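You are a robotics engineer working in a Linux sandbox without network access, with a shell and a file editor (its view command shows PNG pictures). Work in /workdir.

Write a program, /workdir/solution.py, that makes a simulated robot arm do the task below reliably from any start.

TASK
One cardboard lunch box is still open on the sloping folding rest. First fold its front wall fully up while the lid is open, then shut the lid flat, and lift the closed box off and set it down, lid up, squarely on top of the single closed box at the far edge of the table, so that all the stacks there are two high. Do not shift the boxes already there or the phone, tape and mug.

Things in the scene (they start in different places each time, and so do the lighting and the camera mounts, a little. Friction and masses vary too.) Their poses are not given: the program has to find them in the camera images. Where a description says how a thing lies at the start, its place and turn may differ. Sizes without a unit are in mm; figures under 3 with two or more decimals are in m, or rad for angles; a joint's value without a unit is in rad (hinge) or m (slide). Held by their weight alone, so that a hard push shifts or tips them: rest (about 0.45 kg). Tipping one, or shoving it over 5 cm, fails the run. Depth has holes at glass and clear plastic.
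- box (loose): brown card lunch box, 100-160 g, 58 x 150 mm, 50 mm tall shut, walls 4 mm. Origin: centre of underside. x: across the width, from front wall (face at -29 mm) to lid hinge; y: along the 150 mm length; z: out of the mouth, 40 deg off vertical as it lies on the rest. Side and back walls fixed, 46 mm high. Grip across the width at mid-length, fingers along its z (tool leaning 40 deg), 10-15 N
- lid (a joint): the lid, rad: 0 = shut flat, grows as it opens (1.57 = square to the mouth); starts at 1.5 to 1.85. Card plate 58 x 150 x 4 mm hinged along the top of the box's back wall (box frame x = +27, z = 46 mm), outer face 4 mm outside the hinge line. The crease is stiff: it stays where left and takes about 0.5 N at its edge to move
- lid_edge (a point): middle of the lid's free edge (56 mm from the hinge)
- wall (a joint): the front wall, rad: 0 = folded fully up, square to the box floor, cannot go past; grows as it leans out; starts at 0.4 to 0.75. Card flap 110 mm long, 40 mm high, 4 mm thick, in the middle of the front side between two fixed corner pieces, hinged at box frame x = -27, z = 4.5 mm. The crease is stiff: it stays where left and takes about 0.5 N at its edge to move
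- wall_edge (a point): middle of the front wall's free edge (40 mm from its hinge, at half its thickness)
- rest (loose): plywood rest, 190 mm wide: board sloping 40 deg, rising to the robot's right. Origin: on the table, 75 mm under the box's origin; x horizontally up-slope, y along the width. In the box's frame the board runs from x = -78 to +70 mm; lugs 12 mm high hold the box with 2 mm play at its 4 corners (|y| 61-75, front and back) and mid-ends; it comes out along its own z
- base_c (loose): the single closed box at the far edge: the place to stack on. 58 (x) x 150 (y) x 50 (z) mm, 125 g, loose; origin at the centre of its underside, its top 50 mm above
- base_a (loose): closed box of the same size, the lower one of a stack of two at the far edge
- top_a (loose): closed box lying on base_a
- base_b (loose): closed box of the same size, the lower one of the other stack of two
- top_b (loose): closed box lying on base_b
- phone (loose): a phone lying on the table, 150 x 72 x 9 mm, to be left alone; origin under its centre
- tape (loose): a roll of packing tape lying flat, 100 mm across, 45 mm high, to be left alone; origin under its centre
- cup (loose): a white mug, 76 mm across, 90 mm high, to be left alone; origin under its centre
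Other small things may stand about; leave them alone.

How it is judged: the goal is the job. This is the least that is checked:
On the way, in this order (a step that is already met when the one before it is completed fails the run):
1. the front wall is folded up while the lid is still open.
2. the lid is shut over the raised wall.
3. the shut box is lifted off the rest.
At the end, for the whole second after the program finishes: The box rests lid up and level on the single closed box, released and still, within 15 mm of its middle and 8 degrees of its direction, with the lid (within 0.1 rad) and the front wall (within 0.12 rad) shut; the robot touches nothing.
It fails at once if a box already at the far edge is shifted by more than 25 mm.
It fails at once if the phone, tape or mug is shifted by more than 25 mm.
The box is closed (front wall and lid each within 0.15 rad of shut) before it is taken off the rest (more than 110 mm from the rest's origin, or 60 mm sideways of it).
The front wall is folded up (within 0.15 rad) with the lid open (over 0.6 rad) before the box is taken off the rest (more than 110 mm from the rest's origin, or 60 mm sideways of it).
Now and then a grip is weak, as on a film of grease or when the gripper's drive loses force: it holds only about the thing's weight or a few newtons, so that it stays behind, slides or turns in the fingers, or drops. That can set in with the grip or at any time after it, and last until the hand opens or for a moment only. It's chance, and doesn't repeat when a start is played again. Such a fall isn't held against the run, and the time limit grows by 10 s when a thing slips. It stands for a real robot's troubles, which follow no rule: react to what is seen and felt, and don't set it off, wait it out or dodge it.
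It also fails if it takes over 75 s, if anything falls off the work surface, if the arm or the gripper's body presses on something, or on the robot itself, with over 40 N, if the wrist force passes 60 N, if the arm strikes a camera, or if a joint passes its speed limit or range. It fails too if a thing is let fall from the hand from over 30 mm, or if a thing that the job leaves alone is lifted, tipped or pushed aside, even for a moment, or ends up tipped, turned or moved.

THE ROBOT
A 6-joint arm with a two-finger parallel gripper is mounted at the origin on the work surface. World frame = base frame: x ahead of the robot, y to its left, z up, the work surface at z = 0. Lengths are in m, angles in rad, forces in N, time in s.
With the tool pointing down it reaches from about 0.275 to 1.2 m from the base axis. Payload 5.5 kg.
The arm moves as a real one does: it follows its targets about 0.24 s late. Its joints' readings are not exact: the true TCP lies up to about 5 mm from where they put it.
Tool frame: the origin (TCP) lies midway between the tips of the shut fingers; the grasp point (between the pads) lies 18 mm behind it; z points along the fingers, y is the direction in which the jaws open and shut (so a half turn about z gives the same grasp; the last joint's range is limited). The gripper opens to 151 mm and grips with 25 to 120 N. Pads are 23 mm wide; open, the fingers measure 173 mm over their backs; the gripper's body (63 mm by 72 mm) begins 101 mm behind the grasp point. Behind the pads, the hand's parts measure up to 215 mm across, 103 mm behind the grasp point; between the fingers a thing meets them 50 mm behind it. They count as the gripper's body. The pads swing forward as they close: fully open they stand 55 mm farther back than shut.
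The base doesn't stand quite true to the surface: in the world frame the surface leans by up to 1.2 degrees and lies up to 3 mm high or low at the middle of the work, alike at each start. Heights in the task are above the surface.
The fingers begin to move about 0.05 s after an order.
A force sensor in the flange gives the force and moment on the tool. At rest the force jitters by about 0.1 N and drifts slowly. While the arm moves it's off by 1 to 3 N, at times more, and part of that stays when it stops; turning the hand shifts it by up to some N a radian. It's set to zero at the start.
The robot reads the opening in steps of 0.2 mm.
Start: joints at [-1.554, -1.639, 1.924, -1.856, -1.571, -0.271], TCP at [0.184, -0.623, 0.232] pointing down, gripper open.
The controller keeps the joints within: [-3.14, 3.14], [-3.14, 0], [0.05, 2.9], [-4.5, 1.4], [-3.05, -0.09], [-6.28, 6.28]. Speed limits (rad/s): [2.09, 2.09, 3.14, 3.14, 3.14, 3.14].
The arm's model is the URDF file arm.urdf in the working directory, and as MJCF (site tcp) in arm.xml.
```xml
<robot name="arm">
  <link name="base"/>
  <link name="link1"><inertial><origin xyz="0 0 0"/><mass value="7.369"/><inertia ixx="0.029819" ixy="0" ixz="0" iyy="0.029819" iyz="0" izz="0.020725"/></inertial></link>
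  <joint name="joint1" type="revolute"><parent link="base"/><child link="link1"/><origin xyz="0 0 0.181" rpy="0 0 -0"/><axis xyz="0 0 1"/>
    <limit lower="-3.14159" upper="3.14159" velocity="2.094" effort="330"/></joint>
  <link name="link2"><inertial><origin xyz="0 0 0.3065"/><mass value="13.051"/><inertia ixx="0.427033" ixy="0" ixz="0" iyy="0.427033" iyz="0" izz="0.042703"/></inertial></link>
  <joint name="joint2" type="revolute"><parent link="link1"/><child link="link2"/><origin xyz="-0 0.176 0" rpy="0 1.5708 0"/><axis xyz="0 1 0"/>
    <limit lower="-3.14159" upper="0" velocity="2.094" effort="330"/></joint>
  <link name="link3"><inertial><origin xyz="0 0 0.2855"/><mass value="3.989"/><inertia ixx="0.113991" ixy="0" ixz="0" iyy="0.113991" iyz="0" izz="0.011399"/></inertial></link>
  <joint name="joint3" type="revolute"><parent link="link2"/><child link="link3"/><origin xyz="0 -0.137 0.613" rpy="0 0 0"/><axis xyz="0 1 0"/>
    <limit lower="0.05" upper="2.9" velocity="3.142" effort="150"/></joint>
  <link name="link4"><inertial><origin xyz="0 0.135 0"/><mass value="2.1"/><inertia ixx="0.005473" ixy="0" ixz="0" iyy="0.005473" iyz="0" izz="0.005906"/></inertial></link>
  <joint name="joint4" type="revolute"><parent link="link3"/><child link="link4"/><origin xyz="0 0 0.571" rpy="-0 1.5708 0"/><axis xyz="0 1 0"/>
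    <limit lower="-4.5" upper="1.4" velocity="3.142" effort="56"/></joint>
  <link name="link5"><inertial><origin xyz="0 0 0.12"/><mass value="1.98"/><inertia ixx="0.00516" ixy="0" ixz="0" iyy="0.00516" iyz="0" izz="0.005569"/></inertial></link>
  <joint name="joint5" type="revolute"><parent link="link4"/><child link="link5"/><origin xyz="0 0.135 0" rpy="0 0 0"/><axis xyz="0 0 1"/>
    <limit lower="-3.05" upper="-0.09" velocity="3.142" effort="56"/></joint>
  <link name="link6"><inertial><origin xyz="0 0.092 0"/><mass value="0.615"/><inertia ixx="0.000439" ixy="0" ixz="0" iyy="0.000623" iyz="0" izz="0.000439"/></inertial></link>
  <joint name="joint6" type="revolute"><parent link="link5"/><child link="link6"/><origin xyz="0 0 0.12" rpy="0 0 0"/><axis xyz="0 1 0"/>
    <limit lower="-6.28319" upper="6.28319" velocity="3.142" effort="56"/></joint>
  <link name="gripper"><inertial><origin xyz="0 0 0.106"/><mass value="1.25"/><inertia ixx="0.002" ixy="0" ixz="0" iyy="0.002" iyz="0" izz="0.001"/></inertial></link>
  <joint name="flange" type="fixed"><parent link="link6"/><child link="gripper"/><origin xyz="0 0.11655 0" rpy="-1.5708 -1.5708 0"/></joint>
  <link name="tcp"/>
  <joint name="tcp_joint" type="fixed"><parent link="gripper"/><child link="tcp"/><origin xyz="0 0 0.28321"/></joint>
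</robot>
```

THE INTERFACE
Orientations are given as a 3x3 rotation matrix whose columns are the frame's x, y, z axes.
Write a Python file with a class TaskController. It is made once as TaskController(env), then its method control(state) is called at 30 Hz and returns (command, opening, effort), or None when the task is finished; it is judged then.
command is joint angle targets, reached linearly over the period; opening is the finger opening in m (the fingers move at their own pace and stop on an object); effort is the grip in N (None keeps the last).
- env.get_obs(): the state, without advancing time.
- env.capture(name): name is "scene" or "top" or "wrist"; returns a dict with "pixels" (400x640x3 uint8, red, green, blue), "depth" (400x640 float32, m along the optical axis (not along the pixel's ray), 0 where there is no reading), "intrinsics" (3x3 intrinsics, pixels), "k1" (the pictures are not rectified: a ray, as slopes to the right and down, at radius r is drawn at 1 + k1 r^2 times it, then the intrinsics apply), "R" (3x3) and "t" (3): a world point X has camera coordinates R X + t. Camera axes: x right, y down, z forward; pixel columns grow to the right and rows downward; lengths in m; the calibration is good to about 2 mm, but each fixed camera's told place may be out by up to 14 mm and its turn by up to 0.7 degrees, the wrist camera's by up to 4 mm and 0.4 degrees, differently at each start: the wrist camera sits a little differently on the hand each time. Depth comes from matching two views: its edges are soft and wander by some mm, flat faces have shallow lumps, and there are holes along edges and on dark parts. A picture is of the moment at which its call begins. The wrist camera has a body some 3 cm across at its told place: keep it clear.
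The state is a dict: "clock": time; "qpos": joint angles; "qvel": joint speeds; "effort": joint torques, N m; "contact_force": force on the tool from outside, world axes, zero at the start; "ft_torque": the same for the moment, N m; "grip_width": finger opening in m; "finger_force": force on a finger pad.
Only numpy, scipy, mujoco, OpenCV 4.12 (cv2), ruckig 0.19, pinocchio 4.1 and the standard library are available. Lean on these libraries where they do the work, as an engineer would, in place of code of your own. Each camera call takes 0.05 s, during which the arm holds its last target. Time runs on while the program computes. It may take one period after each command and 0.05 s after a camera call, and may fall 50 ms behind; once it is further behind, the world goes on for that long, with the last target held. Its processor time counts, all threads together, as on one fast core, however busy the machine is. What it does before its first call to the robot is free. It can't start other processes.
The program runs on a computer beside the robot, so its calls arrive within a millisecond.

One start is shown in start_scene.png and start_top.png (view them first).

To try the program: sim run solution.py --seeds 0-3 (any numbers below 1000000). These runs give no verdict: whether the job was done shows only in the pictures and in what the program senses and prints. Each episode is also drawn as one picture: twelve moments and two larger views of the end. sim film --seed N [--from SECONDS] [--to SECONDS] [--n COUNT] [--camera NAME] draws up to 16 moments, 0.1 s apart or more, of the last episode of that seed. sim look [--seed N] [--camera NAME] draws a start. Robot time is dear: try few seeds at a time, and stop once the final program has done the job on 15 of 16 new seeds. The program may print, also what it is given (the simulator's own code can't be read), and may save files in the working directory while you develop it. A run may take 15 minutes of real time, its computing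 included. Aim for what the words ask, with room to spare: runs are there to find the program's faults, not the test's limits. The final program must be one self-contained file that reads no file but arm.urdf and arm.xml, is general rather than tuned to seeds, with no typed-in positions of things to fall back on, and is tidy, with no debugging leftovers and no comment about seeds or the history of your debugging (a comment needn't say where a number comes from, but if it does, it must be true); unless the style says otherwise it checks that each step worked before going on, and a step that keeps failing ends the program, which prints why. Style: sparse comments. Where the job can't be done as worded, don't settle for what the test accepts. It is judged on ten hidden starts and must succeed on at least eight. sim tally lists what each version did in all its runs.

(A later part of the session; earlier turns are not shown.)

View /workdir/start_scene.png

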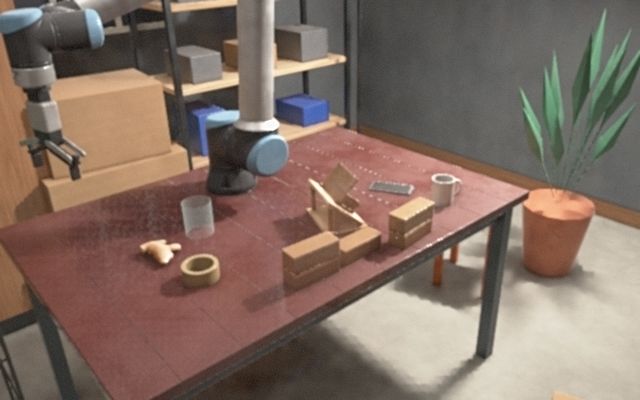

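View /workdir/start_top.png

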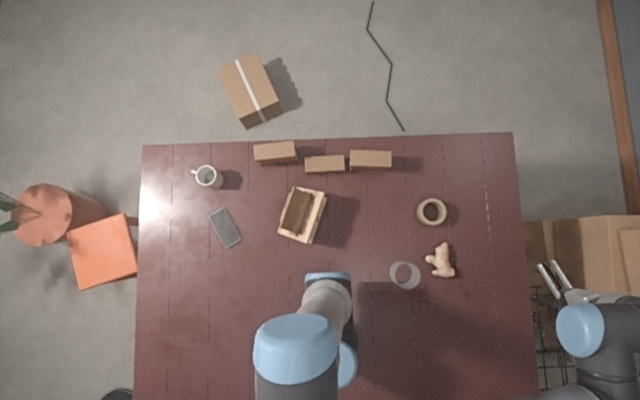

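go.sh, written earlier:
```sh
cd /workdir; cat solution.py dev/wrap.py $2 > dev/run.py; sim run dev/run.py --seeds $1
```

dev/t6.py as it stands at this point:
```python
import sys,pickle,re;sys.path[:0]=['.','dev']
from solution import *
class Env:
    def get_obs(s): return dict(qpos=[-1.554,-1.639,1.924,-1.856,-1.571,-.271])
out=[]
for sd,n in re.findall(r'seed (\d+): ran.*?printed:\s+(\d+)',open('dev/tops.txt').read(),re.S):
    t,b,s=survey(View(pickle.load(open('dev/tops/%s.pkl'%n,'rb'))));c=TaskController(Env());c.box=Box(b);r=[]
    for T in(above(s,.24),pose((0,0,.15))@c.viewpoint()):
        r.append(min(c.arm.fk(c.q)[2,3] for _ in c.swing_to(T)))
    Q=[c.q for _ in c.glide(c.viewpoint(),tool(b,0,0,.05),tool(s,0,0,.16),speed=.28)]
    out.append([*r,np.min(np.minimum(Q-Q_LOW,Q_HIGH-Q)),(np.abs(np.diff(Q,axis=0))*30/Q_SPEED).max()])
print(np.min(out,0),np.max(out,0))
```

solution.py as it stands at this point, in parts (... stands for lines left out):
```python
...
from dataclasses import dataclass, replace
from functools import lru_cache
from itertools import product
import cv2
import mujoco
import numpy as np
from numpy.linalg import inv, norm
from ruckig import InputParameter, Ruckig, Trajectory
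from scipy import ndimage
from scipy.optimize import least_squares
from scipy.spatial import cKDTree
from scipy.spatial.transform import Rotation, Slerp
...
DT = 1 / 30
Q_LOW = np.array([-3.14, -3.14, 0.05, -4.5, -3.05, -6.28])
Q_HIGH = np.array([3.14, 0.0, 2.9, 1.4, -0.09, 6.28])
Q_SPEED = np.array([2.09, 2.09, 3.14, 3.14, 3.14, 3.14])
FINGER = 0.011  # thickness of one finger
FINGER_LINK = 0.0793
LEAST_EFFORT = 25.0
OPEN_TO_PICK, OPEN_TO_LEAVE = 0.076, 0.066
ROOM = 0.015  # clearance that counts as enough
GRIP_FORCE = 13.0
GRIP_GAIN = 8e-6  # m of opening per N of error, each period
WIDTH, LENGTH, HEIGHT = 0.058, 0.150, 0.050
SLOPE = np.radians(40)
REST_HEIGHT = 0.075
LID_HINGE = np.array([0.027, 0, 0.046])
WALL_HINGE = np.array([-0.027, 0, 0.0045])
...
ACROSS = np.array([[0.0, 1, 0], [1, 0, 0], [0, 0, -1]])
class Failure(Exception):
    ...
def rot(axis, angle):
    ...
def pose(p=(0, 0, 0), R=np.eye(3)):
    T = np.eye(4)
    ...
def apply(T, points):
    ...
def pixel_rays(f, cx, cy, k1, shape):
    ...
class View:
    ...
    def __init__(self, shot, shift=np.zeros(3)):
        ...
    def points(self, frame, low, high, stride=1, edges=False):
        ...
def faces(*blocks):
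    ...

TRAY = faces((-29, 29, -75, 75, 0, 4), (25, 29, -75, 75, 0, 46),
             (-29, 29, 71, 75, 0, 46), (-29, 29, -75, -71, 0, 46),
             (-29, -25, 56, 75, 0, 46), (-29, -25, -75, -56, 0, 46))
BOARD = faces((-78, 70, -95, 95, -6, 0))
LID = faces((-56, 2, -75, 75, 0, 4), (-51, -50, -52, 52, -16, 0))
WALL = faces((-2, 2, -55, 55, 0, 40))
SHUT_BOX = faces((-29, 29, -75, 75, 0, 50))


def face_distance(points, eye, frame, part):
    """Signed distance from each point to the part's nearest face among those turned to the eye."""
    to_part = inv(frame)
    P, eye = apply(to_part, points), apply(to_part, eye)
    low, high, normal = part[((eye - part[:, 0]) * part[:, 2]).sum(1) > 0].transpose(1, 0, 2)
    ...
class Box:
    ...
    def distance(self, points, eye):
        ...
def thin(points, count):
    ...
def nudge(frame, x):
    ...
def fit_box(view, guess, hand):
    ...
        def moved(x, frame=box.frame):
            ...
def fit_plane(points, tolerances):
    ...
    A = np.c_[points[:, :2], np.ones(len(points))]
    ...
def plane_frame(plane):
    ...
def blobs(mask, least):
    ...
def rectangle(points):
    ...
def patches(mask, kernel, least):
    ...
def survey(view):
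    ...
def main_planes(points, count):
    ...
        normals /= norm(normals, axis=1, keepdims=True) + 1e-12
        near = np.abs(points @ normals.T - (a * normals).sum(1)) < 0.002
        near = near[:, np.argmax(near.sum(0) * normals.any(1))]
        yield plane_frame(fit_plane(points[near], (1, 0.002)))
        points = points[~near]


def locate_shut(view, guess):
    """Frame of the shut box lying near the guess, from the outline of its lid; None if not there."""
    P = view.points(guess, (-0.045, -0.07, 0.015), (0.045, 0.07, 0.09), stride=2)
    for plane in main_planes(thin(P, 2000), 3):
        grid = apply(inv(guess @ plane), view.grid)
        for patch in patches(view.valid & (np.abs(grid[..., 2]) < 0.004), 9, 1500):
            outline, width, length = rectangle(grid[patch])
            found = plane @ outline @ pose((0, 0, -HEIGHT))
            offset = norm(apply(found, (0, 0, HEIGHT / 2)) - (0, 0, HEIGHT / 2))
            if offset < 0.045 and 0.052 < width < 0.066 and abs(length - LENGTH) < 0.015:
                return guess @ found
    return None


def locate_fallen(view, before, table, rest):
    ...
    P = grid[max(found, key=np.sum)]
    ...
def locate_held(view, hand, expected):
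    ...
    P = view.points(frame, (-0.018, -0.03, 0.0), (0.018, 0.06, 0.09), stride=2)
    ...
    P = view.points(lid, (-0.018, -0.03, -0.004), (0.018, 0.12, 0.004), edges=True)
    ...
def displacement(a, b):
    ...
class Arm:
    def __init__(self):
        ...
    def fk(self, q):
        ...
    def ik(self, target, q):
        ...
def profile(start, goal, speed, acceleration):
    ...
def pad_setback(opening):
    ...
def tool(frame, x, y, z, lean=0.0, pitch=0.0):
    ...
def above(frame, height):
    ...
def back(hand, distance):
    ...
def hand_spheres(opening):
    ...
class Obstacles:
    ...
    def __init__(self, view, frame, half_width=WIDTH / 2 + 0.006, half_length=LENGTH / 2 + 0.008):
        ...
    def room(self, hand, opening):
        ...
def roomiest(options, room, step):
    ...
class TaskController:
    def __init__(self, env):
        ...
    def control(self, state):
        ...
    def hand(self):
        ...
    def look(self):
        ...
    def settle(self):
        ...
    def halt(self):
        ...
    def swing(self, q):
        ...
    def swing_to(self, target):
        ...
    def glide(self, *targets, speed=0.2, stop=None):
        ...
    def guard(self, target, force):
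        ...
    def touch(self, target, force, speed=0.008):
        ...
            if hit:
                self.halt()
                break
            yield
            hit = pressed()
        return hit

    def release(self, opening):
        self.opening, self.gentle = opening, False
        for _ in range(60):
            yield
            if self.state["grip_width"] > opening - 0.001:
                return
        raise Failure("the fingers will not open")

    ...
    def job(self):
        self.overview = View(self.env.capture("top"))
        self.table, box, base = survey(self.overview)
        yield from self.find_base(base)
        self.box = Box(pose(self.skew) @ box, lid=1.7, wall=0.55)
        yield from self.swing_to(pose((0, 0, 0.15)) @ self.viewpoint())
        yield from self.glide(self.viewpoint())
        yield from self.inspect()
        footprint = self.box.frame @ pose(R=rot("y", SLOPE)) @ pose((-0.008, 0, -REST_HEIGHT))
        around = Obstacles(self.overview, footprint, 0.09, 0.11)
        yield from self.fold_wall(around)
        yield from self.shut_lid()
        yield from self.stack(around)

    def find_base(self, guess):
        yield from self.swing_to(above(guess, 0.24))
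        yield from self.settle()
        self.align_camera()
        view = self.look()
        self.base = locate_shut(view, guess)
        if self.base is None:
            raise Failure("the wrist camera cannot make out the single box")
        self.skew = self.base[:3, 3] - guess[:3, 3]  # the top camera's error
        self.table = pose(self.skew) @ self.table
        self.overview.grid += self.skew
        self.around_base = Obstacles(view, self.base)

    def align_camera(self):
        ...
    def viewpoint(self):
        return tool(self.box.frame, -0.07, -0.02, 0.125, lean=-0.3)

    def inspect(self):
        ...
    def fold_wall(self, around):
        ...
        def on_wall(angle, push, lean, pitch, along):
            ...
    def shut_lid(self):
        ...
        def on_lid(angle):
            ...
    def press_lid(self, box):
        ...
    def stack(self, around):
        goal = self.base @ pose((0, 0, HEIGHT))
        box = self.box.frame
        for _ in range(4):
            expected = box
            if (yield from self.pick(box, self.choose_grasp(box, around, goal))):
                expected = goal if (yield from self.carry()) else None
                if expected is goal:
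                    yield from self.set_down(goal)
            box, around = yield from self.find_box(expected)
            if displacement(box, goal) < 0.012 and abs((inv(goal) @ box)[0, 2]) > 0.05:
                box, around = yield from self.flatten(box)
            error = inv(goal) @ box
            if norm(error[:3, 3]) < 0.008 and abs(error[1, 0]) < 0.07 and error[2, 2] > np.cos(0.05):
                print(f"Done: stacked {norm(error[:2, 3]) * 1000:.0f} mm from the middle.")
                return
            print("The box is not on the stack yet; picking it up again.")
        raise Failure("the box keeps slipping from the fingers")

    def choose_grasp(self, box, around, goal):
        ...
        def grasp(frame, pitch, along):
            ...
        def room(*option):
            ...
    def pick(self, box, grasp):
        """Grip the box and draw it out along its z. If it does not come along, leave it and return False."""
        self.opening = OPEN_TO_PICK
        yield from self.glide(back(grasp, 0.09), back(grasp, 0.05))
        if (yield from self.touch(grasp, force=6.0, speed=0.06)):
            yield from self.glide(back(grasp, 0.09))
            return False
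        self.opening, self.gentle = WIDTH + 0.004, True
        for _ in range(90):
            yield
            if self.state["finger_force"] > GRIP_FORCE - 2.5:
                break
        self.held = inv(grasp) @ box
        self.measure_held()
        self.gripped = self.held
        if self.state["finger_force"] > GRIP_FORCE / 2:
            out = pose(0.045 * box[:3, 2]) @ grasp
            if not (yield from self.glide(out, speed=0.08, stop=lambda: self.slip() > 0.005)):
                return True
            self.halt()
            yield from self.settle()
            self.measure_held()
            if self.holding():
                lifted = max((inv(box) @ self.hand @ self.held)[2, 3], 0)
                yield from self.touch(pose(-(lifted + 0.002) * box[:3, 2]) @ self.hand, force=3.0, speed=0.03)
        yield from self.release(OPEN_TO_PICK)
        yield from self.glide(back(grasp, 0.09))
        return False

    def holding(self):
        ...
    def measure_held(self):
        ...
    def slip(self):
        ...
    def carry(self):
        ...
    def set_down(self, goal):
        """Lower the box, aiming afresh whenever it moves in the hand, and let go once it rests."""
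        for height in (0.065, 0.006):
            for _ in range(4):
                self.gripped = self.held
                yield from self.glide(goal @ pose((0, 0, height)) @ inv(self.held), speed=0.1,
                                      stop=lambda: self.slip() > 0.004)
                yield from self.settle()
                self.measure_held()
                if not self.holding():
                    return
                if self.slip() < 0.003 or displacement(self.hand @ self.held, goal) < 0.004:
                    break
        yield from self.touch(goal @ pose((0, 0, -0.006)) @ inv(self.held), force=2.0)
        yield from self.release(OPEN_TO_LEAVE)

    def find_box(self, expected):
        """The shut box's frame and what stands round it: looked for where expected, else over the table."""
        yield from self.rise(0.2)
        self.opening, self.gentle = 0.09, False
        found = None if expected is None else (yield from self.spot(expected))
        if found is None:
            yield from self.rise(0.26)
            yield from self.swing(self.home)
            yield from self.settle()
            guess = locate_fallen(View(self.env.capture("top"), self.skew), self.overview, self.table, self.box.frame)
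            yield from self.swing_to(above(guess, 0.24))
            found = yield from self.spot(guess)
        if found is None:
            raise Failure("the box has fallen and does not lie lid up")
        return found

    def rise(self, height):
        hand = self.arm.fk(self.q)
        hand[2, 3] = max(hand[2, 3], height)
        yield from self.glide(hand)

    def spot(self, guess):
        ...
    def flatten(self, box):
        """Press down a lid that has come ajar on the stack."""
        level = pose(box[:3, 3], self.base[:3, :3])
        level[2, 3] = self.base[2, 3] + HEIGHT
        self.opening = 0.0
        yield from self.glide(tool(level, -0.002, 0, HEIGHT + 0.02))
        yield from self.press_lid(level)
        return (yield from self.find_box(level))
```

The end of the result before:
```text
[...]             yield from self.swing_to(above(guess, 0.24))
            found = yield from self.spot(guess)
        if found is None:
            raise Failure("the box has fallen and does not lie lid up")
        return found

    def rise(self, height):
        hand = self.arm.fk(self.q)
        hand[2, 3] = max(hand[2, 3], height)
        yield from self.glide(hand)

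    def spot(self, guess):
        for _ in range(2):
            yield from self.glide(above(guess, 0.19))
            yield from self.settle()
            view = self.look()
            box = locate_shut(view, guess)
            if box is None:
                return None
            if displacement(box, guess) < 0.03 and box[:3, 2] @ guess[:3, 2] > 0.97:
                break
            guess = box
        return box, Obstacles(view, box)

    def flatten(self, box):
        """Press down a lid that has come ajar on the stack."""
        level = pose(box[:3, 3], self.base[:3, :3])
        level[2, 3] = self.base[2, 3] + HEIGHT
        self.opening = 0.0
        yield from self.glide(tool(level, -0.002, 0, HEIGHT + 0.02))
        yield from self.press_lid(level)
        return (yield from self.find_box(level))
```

```bash
cd /workdir; python - <<'E'
s=open('solution.py').read()
def R(a,b):
    global s
    assert s.count(a)==1,a
    s=s.replace(a,b)
R("SHUT_BOX = faces((-29, 29, -75, 75, 0, 50))\n","")
R("pose((0, 0, 0.15)) @ self.viewpoint()","pose((0, 0, 0.22)) @ self.viewpoint()")
R('''            if displacement(box, goal) < 0.012 and abs((inv(goal) @ box)[0, 2]) > 0.05:
                box, around = yield from self.flatten(box)
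            error = inv(goal) @ box
''','''            error = inv(goal) @ box
            if norm(apply(error, (0, 0, HEIGHT))[:2]) < 0.012 and abs(error[0, 2]) > 0.05:
                box, around = yield from self.flatten(goal)
                error = inv(goal) @ box
''')
R('''        level = pose(box[:3, 3], self.base[:3, :3])
        level[2, 3] = self.base[2, 3] + HEIGHT
''','')
R("tool(level, -0.002, 0, HEIGHT + 0.02)","tool(box, -0.002, 0, HEIGHT + 0.025)")
s=s.replace("press_lid(level)","press_lid(box)").replace("find_box(level)","find_box(box)")
R('''def locate_shut(view, guess):
    """Frame of the shut box lying near the guess, from the outline of its lid; None if not there."""''','''def locate_shut(view, guess, least_width=0.052):
    """Frame of the shut box near the guess, from its lid's outline (a side is narrower); None if not there."""''')
R("0.052 < width <","least_width < width <")
R('''        yield from self.swing_to(above(guess, 0.24))
        yield from self.settle()
        self.align_camera()
        view = self.look()
        self.base = locate_shut(view, guess)
        if self.base is None:
''','''        yield from self.swing_to(above(guess, 0.24))
        yield from self.settle()
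        self.align_camera()
        for _ in range(3):
            view = self.look()
            self.base = locate_shut(view, guess, least_width=0.048)
            if self.base is not None:
                break
            yield from self.glide(self.arm.fk(self.q) @ pose((-0.015, 0, -0.02)))
            yield from self.settle()
        else:
''')
open('solution.py','w').write(s)
E
python dev/t6.py; sim run solution.py --seeds 1000-1007
```

```text
[0.22671357 0.19973643 0.55543525 0.35348919] [0.23241843 0.23906766 0.89719201 0.59013266]
seed 1000: ran (36.85 s, 0.7 s of it while the program computed)
  peaks (forces smoothed over 0.04 s; joint_speed as a share of its limit): {'wrist_N': 6.68, 'joint_speed': 0.6}
  printed:
    Done: stacked 1 mm from the middle.
seed 1001: ran (36.67 s, 0.77 s of it while the program computed)
  peaks (forces smoothed over 0.04 s; joint_speed as a share of its limit): {'wrist_N': 6.94, 'joint_speed': 0.59}
  printed:
    Done: stacked 2 mm from the middle.
seed 1002: ran (37.22 s, 0.77 s of it while the program computed)
  peaks (forces smoothed over 0.04 s; joint_speed as a share of its limit): {'wrist_N': 8.48, 'joint_speed': 0.59}
  printed:
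    Done: stacked 1 mm from the middle.
seed 1003: ran (37.13 s, 0.86 s of it while the program computed)
  peaks (forces smoothed over 0.04 s; joint_speed as a share of its limit): {'wrist_N': 7.31, 'joint_speed': 0.6}
  printed:
    Done: stacked 2 mm from the middle.
seed 1004: ran (37.99 s, 0.82 s of it while the program computed)
  peaks (forces smoothed over 0.04 s; joint_speed as a share of its limit): {'wrist_N': 8.13, 'joint_speed': 0.6}
  printed:
    Done: stacked 2 mm from the middle.
seed 1005: ran (37.88 s, 0.72 s of it while the program computed)
  peaks (forces smoothed over 0.04 s; joint_speed as a share of its limit): {'wrist_N': 8.88, 'joint_speed': 0.6}
  printed:
    Done: stacked 1 mm from the middle.
seed 1006: ran (36.98 s, 0.6 s of it while the program computed)
  peaks (forces smoothed over 0.04 s; joint_speed as a share of its limit): {'wrist_N': 7.89, 'joint_speed': 0.6}
  printed:
    Done: stacked 0 mm from the middle.
seed 1007: ran (37.15 s, 0.8 s of it while the program computed)
  peaks (forces smoothed over 0.04 s; joint_speed as a share of its limit): {'wrist_N': 8.21, 'joint_speed': 0.6}
  printed:
    Done: stacked 2 mm from the middle.
seed 1000 drawn, picture: /workdir/pics/film_88_1000.png
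seed 1001 drawn, picture: /workdir/pics/film_88_1001.png
seed 1002 drawn, picture: /workdir/pics/film_88_1002.png
seed 1003 drawn, picture: /workdir/pics/film_88_1003.png
seed 1004 drawn, picture: /workdir/pics/film_88_1004.png
seed 1005 drawn, picture: /workdir/pics/film_88_1005.png
seed 1006 drawn, picture: /workdir/pics/film_88_1006.png
seed 1007 drawn, picture: /workdir/pics/film_88_1007.png
8 run
```

```bash
cd /workdir; sed -i 's/pose((0,0,.15))/pose((0,0,.22))/' dev/t6.py; python dev/t6.py; sim run solution.py --seeds 1008-1015 | grep -v drawn
```

View /workdir/pics/film_88_1003.png

```text
[0.22671357 0.21906907 0.55537867 0.35563941] [0.23241843 0.25553514 0.8972613  0.58833508]
seed 1008: ran (37.63 s, 0.79 s of it while the program computed)
  peaks (forces smoothed over 0.04 s; joint_speed as a share of its limit): {'wrist_N': 6.72, 'joint_speed': 0.6}
  printed:
    Done: stacked 1 mm from the middle.
seed 1009: ran (37.7 s, 0.68 s of it while the program computed)
  peaks (forces smoothed over 0.04 s; joint_speed as a share of its limit): {'wrist_N': 8.83, 'joint_speed': 0.59}
  printed:
    Done: stacked 0 mm from the middle.
seed 1010: ran (37.65 s, 0.75 s of it while the program computed)
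  peaks (forces smoothed over 0.04 s; joint_speed as a share of its limit): {'wrist_N': 9.55, 'joint_speed': 0.6}
  printed:
    Done: stacked 1 mm from the middle.
seed 1011: ran (36.85 s, 0.77 s of it while the program computed)
  peaks (forces smoothed over 0.04 s; joint_speed as a share of its limit): {'wrist_N': 6.99, 'joint_speed': 0.59}
  printed:
    Done: stacked 1 mm from the middle.
seed 1012: ran (37.43 s, 0.72 s of it while the program computed)
  peaks (forces smoothed over 0.04 s; joint_speed as a share of its limit): {'wrist_N': 8.19, 'joint_speed': 0.6}
  printed:
    Done: stacked 1 mm from the middle.
seed 1013: ran (38.64 s, 0.78 s of it while the program computed)
  peaks (forces smoothed over 0.04 s; joint_speed as a share of its limit): {'wrist_N': 7.74, 'joint_speed': 0.6}
  printed:
    Done: stacked 1 mm from the middle.
seed 1014: ran (37.03 s, 0.7 s of it while the program computed)
  peaks (forces smoothed over 0.04 s; joint_speed as a share of its limit): {'wrist_N': 7.68, 'joint_speed': 0.6}
  printed:
    Done: stacked 1 mm from the middle.
seed 1015: ran (36.52 s, 0.77 s of it while the program computed)
  peaks (forces smoothed over 0.04 s; joint_speed as a share of its limit): {'wrist_N': 7.65, 'joint_speed': 0.6}
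  printed:
    Done: stacked 0 mm from the middle.
8 run
```

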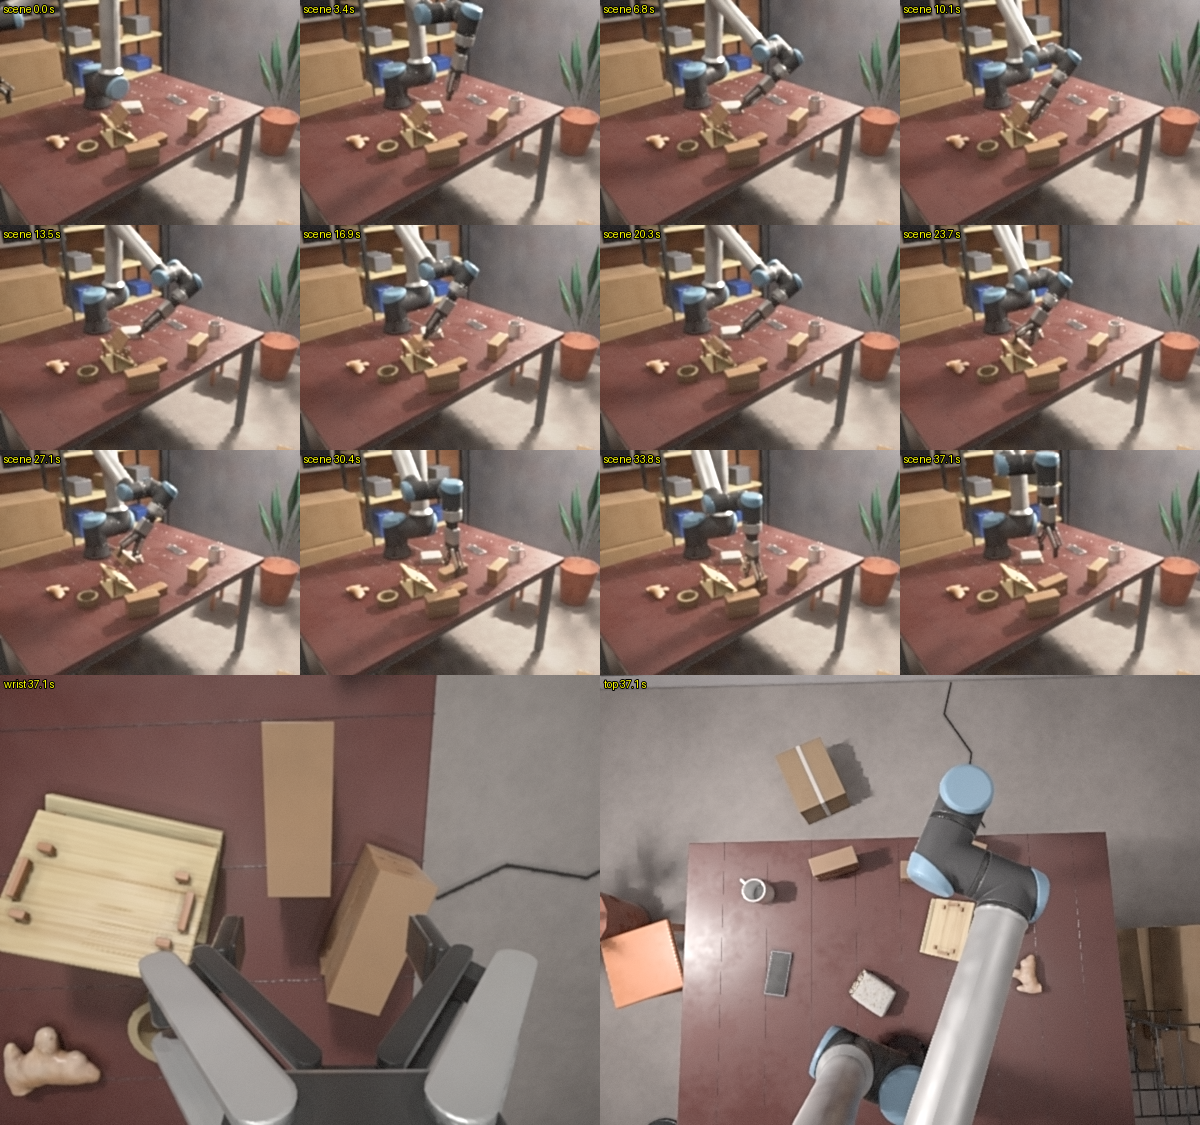

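```bash
cd /workdir; python - <<'E'
import cv2,glob,numpy as np
ims=[]
for s in range(1000,1016):
    i=cv2.imread(glob.glob('pics/film_*_%d.png'%s)[0]);c=lambda a:cv2.resize(a[80:185,35:255],None,fx=1.5,fy=1.5,interpolation=2)
    ims.append(cv2.putText(np.hstack([c(i[:225,:300]),c(i[450:675,900:])]),str(s),(2,150),0,.5,(0,255,255),1))
ims+=[ims[0]*0]*2
cv2.imwrite('dev/a.png',np.vstack([np.hstack(ims[k:k+3]) for k in range(0,18,3)]))
E
sim tally | tail -25; grep -n "dev/\|seed\|pickle" solution.py
```

View /workdir/dev/a.png

```text
versions 1-6: 19 runs
version 7, dev/p2.py: 48 runs, on seeds 6-53; peak wrist force 0 N, highest fall 0 mm, largest shift of a thing to be left alone 0 mm
version 8, dev/run.py: 4 runs, on seeds 6,18,35,40; peak wrist force 11 N, highest fall 0 mm, largest shift of a thing to be left alone 3 mm
version 9, dev/run_10.py: 1 runs, on seeds 10; peak wrist force 7 N, highest fall 0 mm, largest shift of a thing to be left alone 0 mm
version 10, dev/run_11.py: 1 runs, on seeds 11; peak wrist force 8 N, highest fall 0 mm, largest shift of a thing to be left alone 0 mm
version 11, dev/run_12.py: 1 runs, on seeds 12; peak wrist force 9 N, highest fall 0 mm, largest shift of a thing to be left alone 0 mm
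version 12, dev/run_14.py: 1 runs, on seeds 14; peak wrist force 8 N, highest fall 0 mm, largest shift of a thing to be left alone 0 mm
version 13, dev/run_16.py: 1 runs, on seeds 16; peak wrist force 8 N, highest fall 0 mm, largest shift of a thing to be left alone 0 mm
version 14, dev/run_11.py: 1 runs, on seeds 11; peak wrist force 8 N, highest fall 16 mm, largest shift of a thing to be left alone 0 mm
version 15, dev/run_12.py: 1 runs, on seeds 12; peak wrist force 13 N, highest fall 22 mm, largest shift of a thing to be left alone 14 mm
version 16, dev/run_14.py: 1 runs, on seeds 14; peak wrist force 7 N, highest fall 64 mm, largest shift of a thing to be left alone 1 mm
version 17, dev/run_16.py: 1 runs, on seeds 16; peak wrist force 8 N, highest fall 69 mm, largest shift of a thing to be left alone 2 mm
version 18, solution.py as it stands: 16 runs, on seeds 1000-1015; peak wrist force 10 N, highest fall 0 mm, largest shift of a thing to be left alone 5 mm
```

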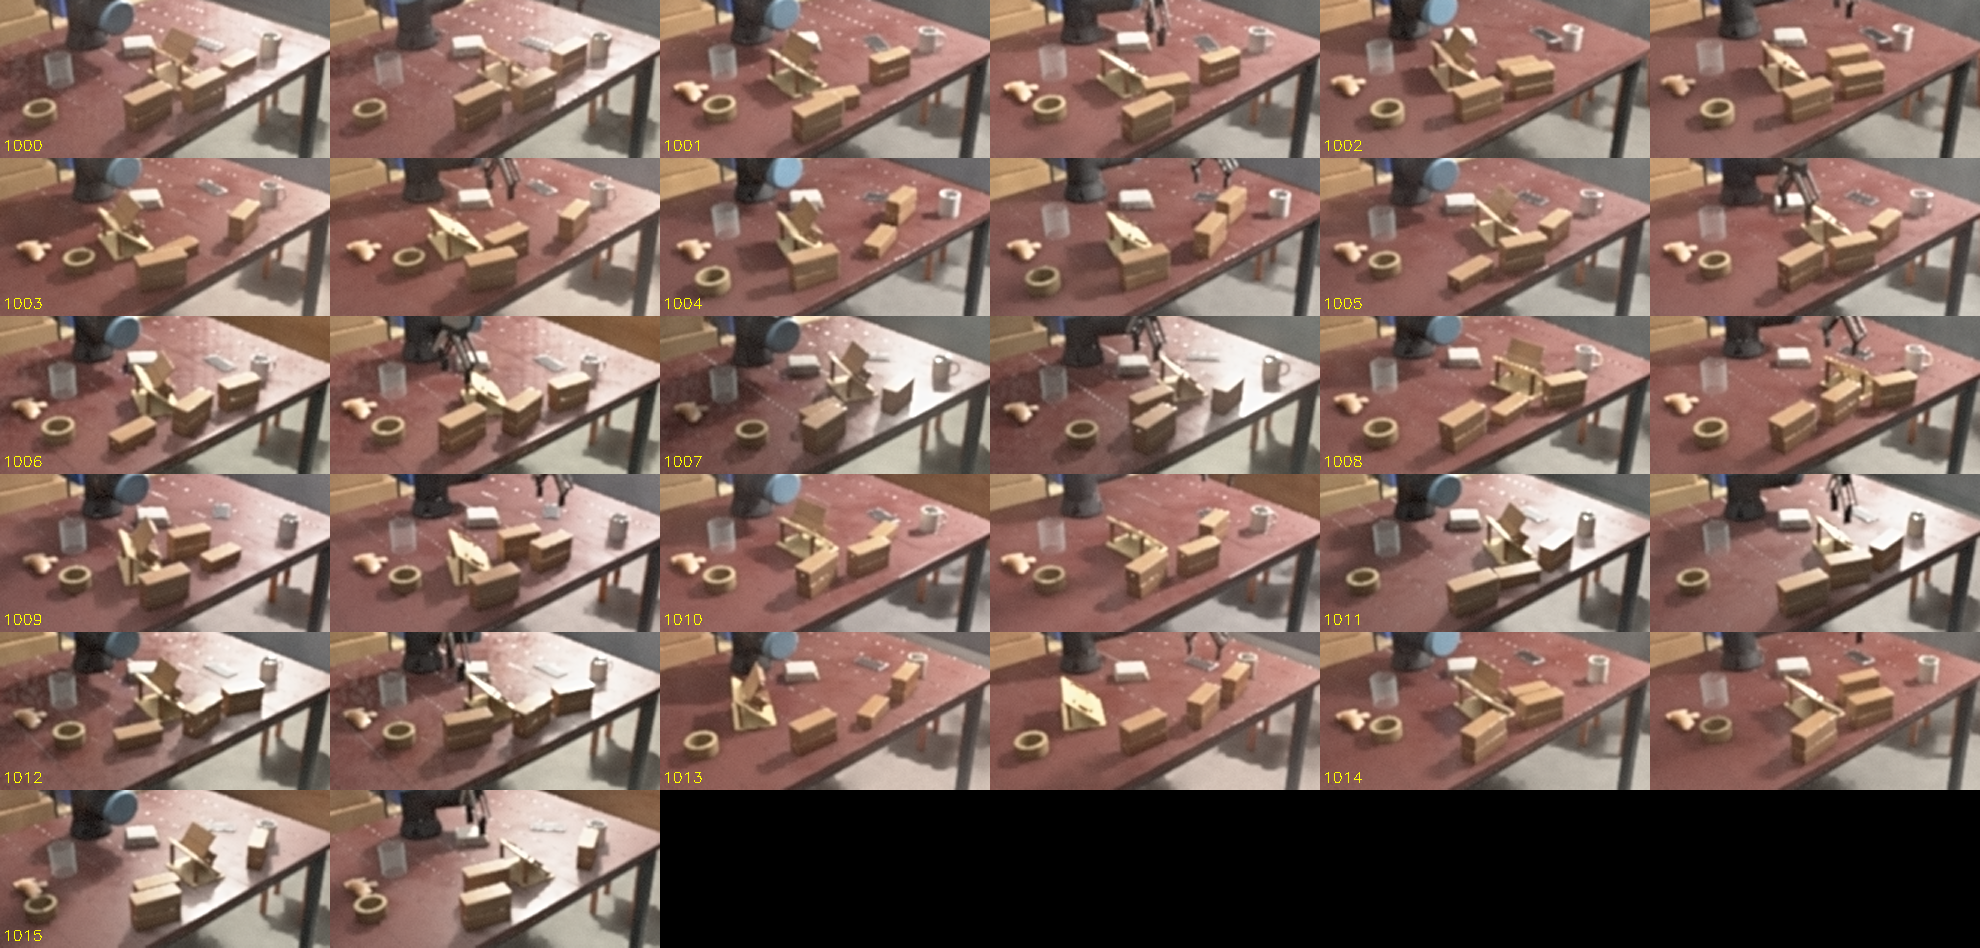

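```bash
cd /workdir; sim tally --help; sim tally | head -5; cat > dev/t7.py <<'E'
import sys,pickle;sys.path[:0]=['.','dev']
from solution import *
np.set_printoptions(precision=1,suppress=True,linewidth=200)
a=Arm()
for n in ('608_236','624_109','683_76','698_124'):
    d=pickle.load(open('dev/log_%s.pkl'%n,'rb'));print(n);seg=[]
    for r in d['rows']:
        if not seg or seg[-1][0]!=r['ph']: seg.append([r['ph'],[]])
        seg[-1][1].append(r)
    for p,R in seg:
        M=np.array([r['ft_torque'] for r in R]);F=np.array([r['contact_force'] for r in R])
        if len(R)>3 and 'swing' not in p: print('  %.1f %-34s dF %.1f  jumpM %.2f  ff %.1f'%(R[0]['clock'],p,norm(F-F[0],axis=1).max(),norm(np.diff(M,axis=0),axis=1).max(),max(r['finger_force'] for r in R)))
E
python dev/t7.py
```

```text
usage: sim tally [-h] [program]

positional arguments:
  program

options:
  -h, --help  show this help message and exit
versions 1-6: 19 runs
version 7, dev/p2.py: 48 runs, on seeds 6-53; peak wrist force 0 N, highest fall 0 mm, largest shift of a thing to be left alone 0 mm
version 8, dev/run.py: 4 runs, on seeds 6,18,35,40; peak wrist force 11 N, highest fall 0 mm, largest shift of a thing to be left alone 3 mm
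version 9, dev/run_10.py: 1 runs, on seeds 10; peak wrist force 7 N, highest fall 0 mm, largest shift of a thing to be left alone 0 mm
version 10, dev/run_11.py: 1 runs, on seeds 11; peak wrist force 8 N, highest fall 0 mm, largest shift of a thing to be left alone 0 mm
608_236
  2.0 find_base/settle                   dF 3.7  jumpM 0.10  ff 0.0
  5.0 glide                              dF 2.8  jumpM 0.07  ff 0.0
  6.3 inspect/settle                     dF 1.5  jumpM 0.02  ff 0.0
  6.7 fold_wall/glide                    dF 3.1  jumpM 0.19  ff 0.0
  8.6 fold_wall/settle                   dF 1.2  jumpM 0.02  ff 0.0
  9.0 fold_wall/glide                    dF 2.2  jumpM 0.19  ff 0.5
  10.1 fold_wall/touch/settle             dF 2.0  jumpM 0.05  ff 0.3
  10.4 fold_wall/touch/glide              dF 1.0  jumpM 0.14  ff 0.5
  11.1 fold_wall/touch                    dF 0.6  jumpM 0.02  ff 0.5
  11.5 fold_wall/glide                    dF 4.3  jumpM 0.19  ff 0.5
  12.8 fold_wall/inspect/settle           dF 1.2  jumpM 0.03  ff 0.0
  13.3 shut_lid/glide                     dF 3.2  jumpM 0.24  ff 0.3
  17.0 shut_lid/press_lid/touch/settle    dF 1.1  jumpM 0.03  ff 0.3
  17.4 shut_lid/press_lid/touch/glide     dF 1.0  jumpM 0.07  ff 0.4
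  18.8 shut_lid/glide                     dF 5.5  jumpM 0.88  ff 3.9
  20.0 shut_lid/inspect/settle            dF 2.3  jumpM 0.05  ff 0.0
  20.5 stack/pick/glide                   dF 3.3  jumpM 0.26  ff 0.0
  21.9 stack/pick/touch/settle            dF 1.3  jumpM 0.03  ff 0.0
  22.4 stack/pick/touch/glide             dF 1.1  jumpM 0.04  ff 0.0
  23.5 stack/pick/touch                   dF 1.8  jumpM 0.03  ff 0.0
  23.9 stack/pick/fingers                 dF 0.6  jumpM 0.02  ff 0.0
  24.1 stack/pick                         dF 2.8  jumpM 0.20  ff 10.4
  25.7 stack/pick/glide                   dF 5.5  jumpM 0.33  ff 13.0
  26.8 stack/carry/glide                  dF 8.0  jumpM 0.23  ff 13.0
  31.3 stack/set_down/glide               dF 1.7  jumpM 0.04  ff 13.0
  32.2 stack/set_down/settle              dF 0.7  jumpM 0.03  ff 13.0
  32.5 stack/set_down/glide               dF 1.3  jumpM 0.03  ff 13.0
  33.7 stack/set_down/settle              dF 1.3  jumpM 0.03  ff 13.0
  34.2 stack/set_down/touch/glide         dF 1.6  jumpM 0.02  ff 13.0
  35.3 stack/set_down/fingers             dF 5.8  jumpM 1.04  ff 13.4
  35.4 stack/find_box/rise/glide          dF 1.9  jumpM 0.04  ff 0.0
  36.6 stack/find_box/spot/glide          dF 2.3  jumpM 0.05  ff 0.0
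  37.4 stack/find_box/spot/settle         dF 1.9  jumpM 0.03  ff 0.0
624_109
  1.9 find_base/settle                   dF 3.7  jumpM 0.07  ff 0.0
  5.2 glide                              dF 2.5  jumpM 0.06  ff 0.0
  6.4 inspect/settle                     dF 2.0  jumpM 0.02  ff 0.0
  6.8 fold_wall/glide                    dF 2.4  jumpM 0.15  ff 0.0
  8.6 fold_wall/settle                   dF 1.1  jumpM 0.02  ff 0.0
  9.0 fold_wall/glide                    dF 2.3  jumpM 0.23  ff 0.5
  10.2 fold_wall/touch/settle             dF 0.9  jumpM 0.03  ff 0.3
  10.4 fold_wall/touch/glide              dF 1.5  jumpM 0.21  ff 0.6
  11.2 fold_wall/touch                    dF 0.8  jumpM 0.02  ff 0.6
  11.6 fold_wall/glide                    dF 3.2  jumpM 0.27  ff 0.6
  12.8 fold_wall/inspect/settle           dF 1.7  jumpM 0.03  ff 0.0
  13.4 shut_lid/glide                     dF 2.5  jumpM 0.21  ff 0.3
  16.7 shut_lid/press_lid/touch/settle    dF 1.4  jumpM 0.03  ff 0.3
  17.1 shut_lid/press_lid/touch/glide     dF 1.2  jumpM 0.15  ff 0.5
  18.6 shut_lid/glide                     dF 8.1  jumpM 0.82  ff 4.9
  19.8 shut_lid/inspect/settle            dF 1.9  jumpM 0.03  ff 0.0
  20.3 stack/pick/glide                   dF 3.3  jumpM 0.24  ff 0.0
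  21.8 stack/pick/touch/settle            dF 1.7  jumpM 0.02  ff 0.0
  22.2 stack/pick/touch/glide             dF 1.3  jumpM 0.03  ff 0.0
  23.3 stack/pick/touch                   dF 1.8  jumpM 0.02  ff 0.0
  23.7 stack/pick/fingers                 dF 0.7  jumpM 0.02  ff 0.0
  23.9 stack/pick                         dF 2.8  jumpM 0.26  ff 10.0
  25.5 stack/pick/glide                   dF 5.1  jumpM 0.30  ff 13.0
  26.6 stack/carry/glide                  dF 8.0  jumpM 0.20  ff 13.0
  31.2 stack/set_down/glide               dF 1.8  jumpM 0.03  ff 13.0
  32.0 stack/set_down/settle              dF 1.0  jumpM 0.02  ff 13.0
  32.4 stack/set_down/glide               dF 2.1  jumpM 0.04  ff 13.0
  33.6 stack/set_down/settle              dF 1.5  jumpM 0.02  ff 13.0
  34.0 stack/set_down/touch/glide         dF 1.4  jumpM 0.03  ff 13.1
  35.1 stack/set_down/fingers             dF 3.8  jumpM 0.72  ff 13.5
  35.3 stack/find_box/rise/glide          dF 2.5  jumpM 0.04  ff 0.0
  36.5 stack/find_box/spot/glide          dF 2.4  jumpM 0.03  ff 0.0
  37.2 stack/find_box/spot/settle         dF 2.3  jumpM 0.02  ff 0.0
683_76
  1.8 find_base/settle                   dF 3.2  jumpM 0.07  ff 0.0
  4.6 glide                              dF 2.3  jumpM 0.07  ff 0.0
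  5.8 inspect/settle                     dF 1.1  jumpM 0.04  ff 0.0
  6.3 fold_wall/glide                    dF 2.8  jumpM 0.17  ff 0.0
  8.1 fold_wall/settle                   dF 2.0  jumpM 0.04  ff 0.0
  8.6 fold_wall/glide                    dF 2.4  jumpM 0.34  ff 0.7
  9.7 fold_wall/touch/settle             dF 0.8  jumpM 0.04  ff 0.3
  10.0 fold_wall/touch/glide              dF 1.4  jumpM 0.06  ff 0.5
  10.7 fold_wall/touch                    dF 1.2  jumpM 0.08  ff 0.8
  11.1 fold_wall/glide                    dF 4.0  jumpM 0.23  ff 0.8
  12.4 fold_wall/inspect/settle           dF 1.9  jumpM 0.03  ff 0.0
  13.0 shut_lid/glide                     dF 3.3  jumpM 0.23  ff 0.4
  16.7 shut_lid/press_lid/touch/settle    dF 1.8  jumpM 0.11  ff 0.4
  17.1 shut_lid/press_lid/touch/glide     dF 1.2  jumpM 0.07  ff 0.5
  17.5 shut_lid/glide                     dF 6.6  jumpM 0.59  ff 3.8
  18.7 shut_lid/inspect/settle            dF 1.6  jumpM 0.02  ff 0.0
  19.2 stack/pick/glide                   dF 11.5  jumpM 2.69  ff 5.0
  20.6 stack/pick/touch/settle            dF 1.3  jumpM 0.03  ff 0.0
  21.1 stack/pick/touch/glide             dF 1.6  jumpM 0.03  ff 0.0
  22.2 stack/pick/touch                   dF 1.9  jumpM 0.03  ff 0.0
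  22.6 stack/pick/fingers                 dF 0.8  jumpM 0.02  ff 0.0
  22.8 stack/pick                         dF 2.8  jumpM 0.23  ff 10.4
  24.5 stack/pick/glide                   dF 5.2  jumpM 0.32  ff 13.0
  25.6 stack/carry/glide                  dF 3.3  jumpM 0.20  ff 13.0
  29.2 stack/set_down/glide               dF 2.1  jumpM 0.03  ff 13.0
  30.1 stack/set_down/settle              dF 1.1  jumpM 0.02  ff 13.0
  30.5 stack/set_down/glide               dF 1.4  jumpM 0.05  ff 13.0
  31.7 stack/set_down/settle              dF 2.0  jumpM 0.02  ff 13.0
  32.1 stack/set_down/touch/glide         dF 2.2  jumpM 0.10  ff 13.2
  32.9 stack/set_down/fingers             dF 4.1  jumpM 0.17  ff 13.1
  33.1 stack/find_box/rise/glide          dF 2.0  jumpM 0.04  ff 0.0
  34.3 stack/find_box/spot/glide          dF 2.4  jumpM 0.06  ff 0.0
  35.0 stack/find_box/spot/settle         dF 1.3  jumpM 0.02  ff 0.0
698_124
  1.9 find_base/settle                   dF 2.2  jumpM 0.06  ff 0.0
  4.9 glide                              dF 2.6  jumpM 0.06  ff 0.0
  6.1 inspect/settle                     dF 1.8  jumpM 0.03  ff 0.0
  6.5 fold_wall/glide                    dF 1.9  jumpM 0.16  ff 0.0
  8.3 fold_wall/settle                   dF 0.9  jumpM 0.03  ff 0.0
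  8.8 fold_wall/glide                    dF 1.7  jumpM 0.23  ff 0.5
  10.0 fold_wall/touch/settle             dF 1.0  jumpM 0.03  ff 0.3
  10.2 fold_wall/touch/glide              dF 1.2  jumpM 0.09  ff 0.4
  11.0 fold_wall/touch                    dF 0.8  jumpM 0.14  ff 0.7
  11.4 fold_wall/glide                    dF 4.4  jumpM 0.19  ff 0.7
  12.6 fold_wall/inspect/settle           dF 1.5  jumpM 0.03  ff 0.0
  13.2 shut_lid/glide                     dF 3.2  jumpM 0.24  ff 0.4
  16.7 shut_lid/press_lid/touch/settle    dF 1.9  jumpM 0.10  ff 0.3
  17.0 shut_lid/press_lid/touch/glide     dF 1.2  jumpM 0.15  ff 0.6
  17.6 shut_lid/glide                     dF 6.7  jumpM 0.71  ff 4.2
  18.8 shut_lid/inspect/settle            dF 2.1  jumpM 0.03  ff 0.0
  19.3 stack/pick/glide                   dF 3.1  jumpM 0.21  ff 0.0
  20.7 stack/pick/touch/settle            dF 2.2  jumpM 0.04  ff 0.0
  21.2 stack/pick/touch/glide             dF 1.5  jumpM 0.03  ff 0.0
  22.2 stack/pick/touch                   dF 1.6  jumpM 0.02  ff 0.0
  22.6 stack/pick/fingers                 dF 0.6  jumpM 0.01  ff 0.0
  22.8 stack/pick                         dF 2.5  jumpM 0.24  ff 10.4
  24.5 stack/pick/glide                   dF 5.1  jumpM 0.28  ff 13.0
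  25.6 stack/carry/glide                  dF 3.3  jumpM 0.19  ff 13.1
  30.0 stack/set_down/glide               dF 1.7  jumpM 0.04  ff 13.0
  30.9 stack/set_down/settle              dF 0.8  jumpM 0.02  ff 13.0
  31.2 stack/set_down/glide               dF 2.1  jumpM 0.04  ff 13.0
  32.4 stack/set_down/settle              dF 0.8  jumpM 0.01  ff 13.0
  32.9 stack/set_down/touch/glide         dF 1.2  jumpM 0.04  ff 13.2
  33.9 stack/set_down/fingers             dF 3.8  jumpM 0.39  ff 13.2
  34.0 stack/find_box/rise/glide          dF 2.6  jumpM 0.03  ff 0.0
  35.2 stack/find_box/spot/glide          dF 2.0  jumpM 0.04  ff 0.0
  36.0 stack/find_box/spot/settle         dF 1.9  jumpM 0.02  ff 0.0
```

```bash
cd /workdir; python - <<'E'
s=open('solution.py').read()
def R(a,b):
    global s
    assert s.count(a)==1,a
    s=s.replace(a,b)
R('''        self.opening = OPEN_TO_PICK
        yield from self.glide(back(grasp, 0.09), back(grasp, 0.05))
''','''        yield from self.glide(back(grasp, 0.1), back(grasp, 0.06))
        yield from self.release(OPEN_TO_PICK)  # only here, where its clearance is known
''')
R("-0.07, -0.02, 0.125, lean=-0.3","-0.065, -0.02, 0.135, lean=-0.3")
s=s.replace("self.release(","self.open_fingers(").replace("def release(","def open_fingers(")
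open('solution.py','w').write(s)
E
bash dev/go.sh 35,1000,1005,1006,1010,1012 | grep -v 'held\|  B \|drawn'; sim tally | tail -1
```

```text
seed 35: ran (36.34 s, 0.79 s of it while the program computed)
  peaks (forces smoothed over 0.04 s; joint_speed as a share of its limit): {'wrist_N': 6.88, 'joint_speed': 0.59}
  printed:
    2.4 base [683.1  76.4 -10.3] [-0.8  1.7 -1.4] [0.     0.0007 0.    ]
    2.4 box [ 0.  0. -0.] [0. 0. 0.] lid 1.700 wall 0.550 m 0.00
    6.7 box [-0.  0.  0.] [-0. -0.  0.] lid 1.800 wall 0.500 m 0.95
    13.3 box [ 0.3 -5.1 -0.2] [-0.   0.1 -0.2] lid 1.797 wall -0.003 m 0.97
    19.5 box [-0.  -5.1 -0.2] [-0.1 -0.2 -0.4] lid 0.005 wall -0.015 m 0.97
    Done: stacked 1 mm from the middle.
    log 683_76
seed 1000: ran (37.23 s, 0.68 s of it while the program computed)
  peaks (forces smoothed over 0.04 s; joint_speed as a share of its limit): {'wrist_N': 7.2, 'joint_speed': 0.6}
  printed:
    2.6 base [628.1 266.2  -4.9] [-0.4  0.5  1.6] [0.     0.0006 0.    ]
    2.6 box [-0.  0.  0.] [ 0. -0. -0.] lid 1.700 wall 0.550 m 0.00
    6.9 box [-0. -0.  0.] [-0.  0.  0.] lid 1.490 wall 0.554 m 0.96
    13.6 box [-0.2  0.6 -0.1] [ 0.   0.1 -0. ] lid 1.491 wall -0.004 m 0.97
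    20.2 box [-0.2  0.6 -0.1] [-0.1 -0.3 -0.2] lid 0.000 wall -0.000 m 0.98
    Done: stacked 2 mm from the middle.
    log 628_266
seed 1005: ran (38.24 s, 0.81 s of it while the program computed)
  peaks (forces smoothed over 0.04 s; joint_speed as a share of its limit): {'wrist_N': 7.96, 'joint_speed': 0.6}
  printed:
    2.5 base [ 671.1 -200.    -0.5] [-0.1  1.3  5.1] [0.     0.0003 0.    ]
    2.5 box [-0.  0. -0.] [ 0.  0. -0.] lid 1.700 wall 0.550 m 0.00
    7.2 box [ 0. -0.  0.] [ 0.  0. -0.] lid 1.526 wall 0.570 m 0.97
    13.9 box [-0.3 -0.3 -0.1] [-0.  -0.   0.1] lid 1.541 wall -0.015 m 0.97
    20.6 box [-0.1 -0.3  0.1] [-0.1 -0.3  0.5] lid -0.002 wall -0.018 m 0.99
    Done: stacked 1 mm from the middle.
    log 671_-199
seed 1006: ran (37.28 s, 0.7 s of it while the program computed)
  peaks (forces smoothed over 0.04 s; joint_speed as a share of its limit): {'wrist_N': 6.63, 'joint_speed': 0.6}
  printed:
    2.6 base [ 642.7 -247.7   -7.3] [-0.3  1.3  5.5] [0.     0.0018 0.    ]
    2.6 box [-0.  0.  0.] [-0. -0.  0.] lid 1.700 wall 0.550 m 0.00
    7.4 box [ 0. -0.  0.] [-0. -0. -0.] lid 1.503 wall 0.691 m 0.97
    14.3 box [-0.1  2.5 -0.2] [-0.1  0.1 -0.2] lid 1.500 wall 0.000 m 0.97
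    19.9 box [ 0.1  2.5 -0. ] [-0.1 -0.4  0. ] lid -0.003 wall 0.008 m 0.98
    Done: stacked 1 mm from the middle.
    log 642_-247
seed 1010: ran (37.94 s, 0.74 s of it while the program computed)
  peaks (forces smoothed over 0.04 s; joint_speed as a share of its limit): {'wrist_N': 9.67, 'joint_speed': 0.6}
  printed:
    2.6 base [555.7 245.8  -8. ] [-0.1  0.9 19.1] [ 0.     -0.0003  0.    ]
    2.6 box [ 0. -0. -0.] [-0.  0.  0.] lid 1.700 wall 0.550 m 0.00
    7.0 box [ 0.  0. -0.] [ 0. -0.  0.] lid 1.832 wall 0.638 m 0.96
    14.0 box [-0.1  0.3 -0.3] [0.1 0.  0.1] lid 1.837 wall -0.001 m 0.97
    20.5 box [ 0.1  0.3 -0.4] [ 0.1 -0.1  0.6] lid -0.000 wall -0.000 m 0.98
    Done: stacked 2 mm from the middle.
    log 555_245
seed 1012: ran (37.65 s, 0.73 s of it while the program computed)
  peaks (forces smoothed over 0.04 s; joint_speed as a share of its limit): {'wrist_N': 7.66, 'joint_speed': 0.6}
  printed:
    2.4 base [ 615.1 -209.5    1.4] [ -0.1   0.9 -16.3] [0.     0.0038 0.    ]
    2.4 box [-0.  0.  0.] [-0. -0. -0.] lid 1.700 wall 0.550 m 0.00
    6.9 box [-0.  0. -0.] [0. 0. 0.] lid 1.706 wall 0.502 m 0.97
    13.6 box [-0.1 -0.7 -0.2] [-0.1  0.  -0. ] lid 1.707 wall 0.000 m 0.97
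    20.5 box [ 0.6 -0.6 -0.1] [-0.1 -0.5  0.4] lid -0.000 wall 0.000 m 0.98
    Done: stacked 0 mm from the middle.
    log 615_-209
6 run
The program as it stands hasn't run.
```

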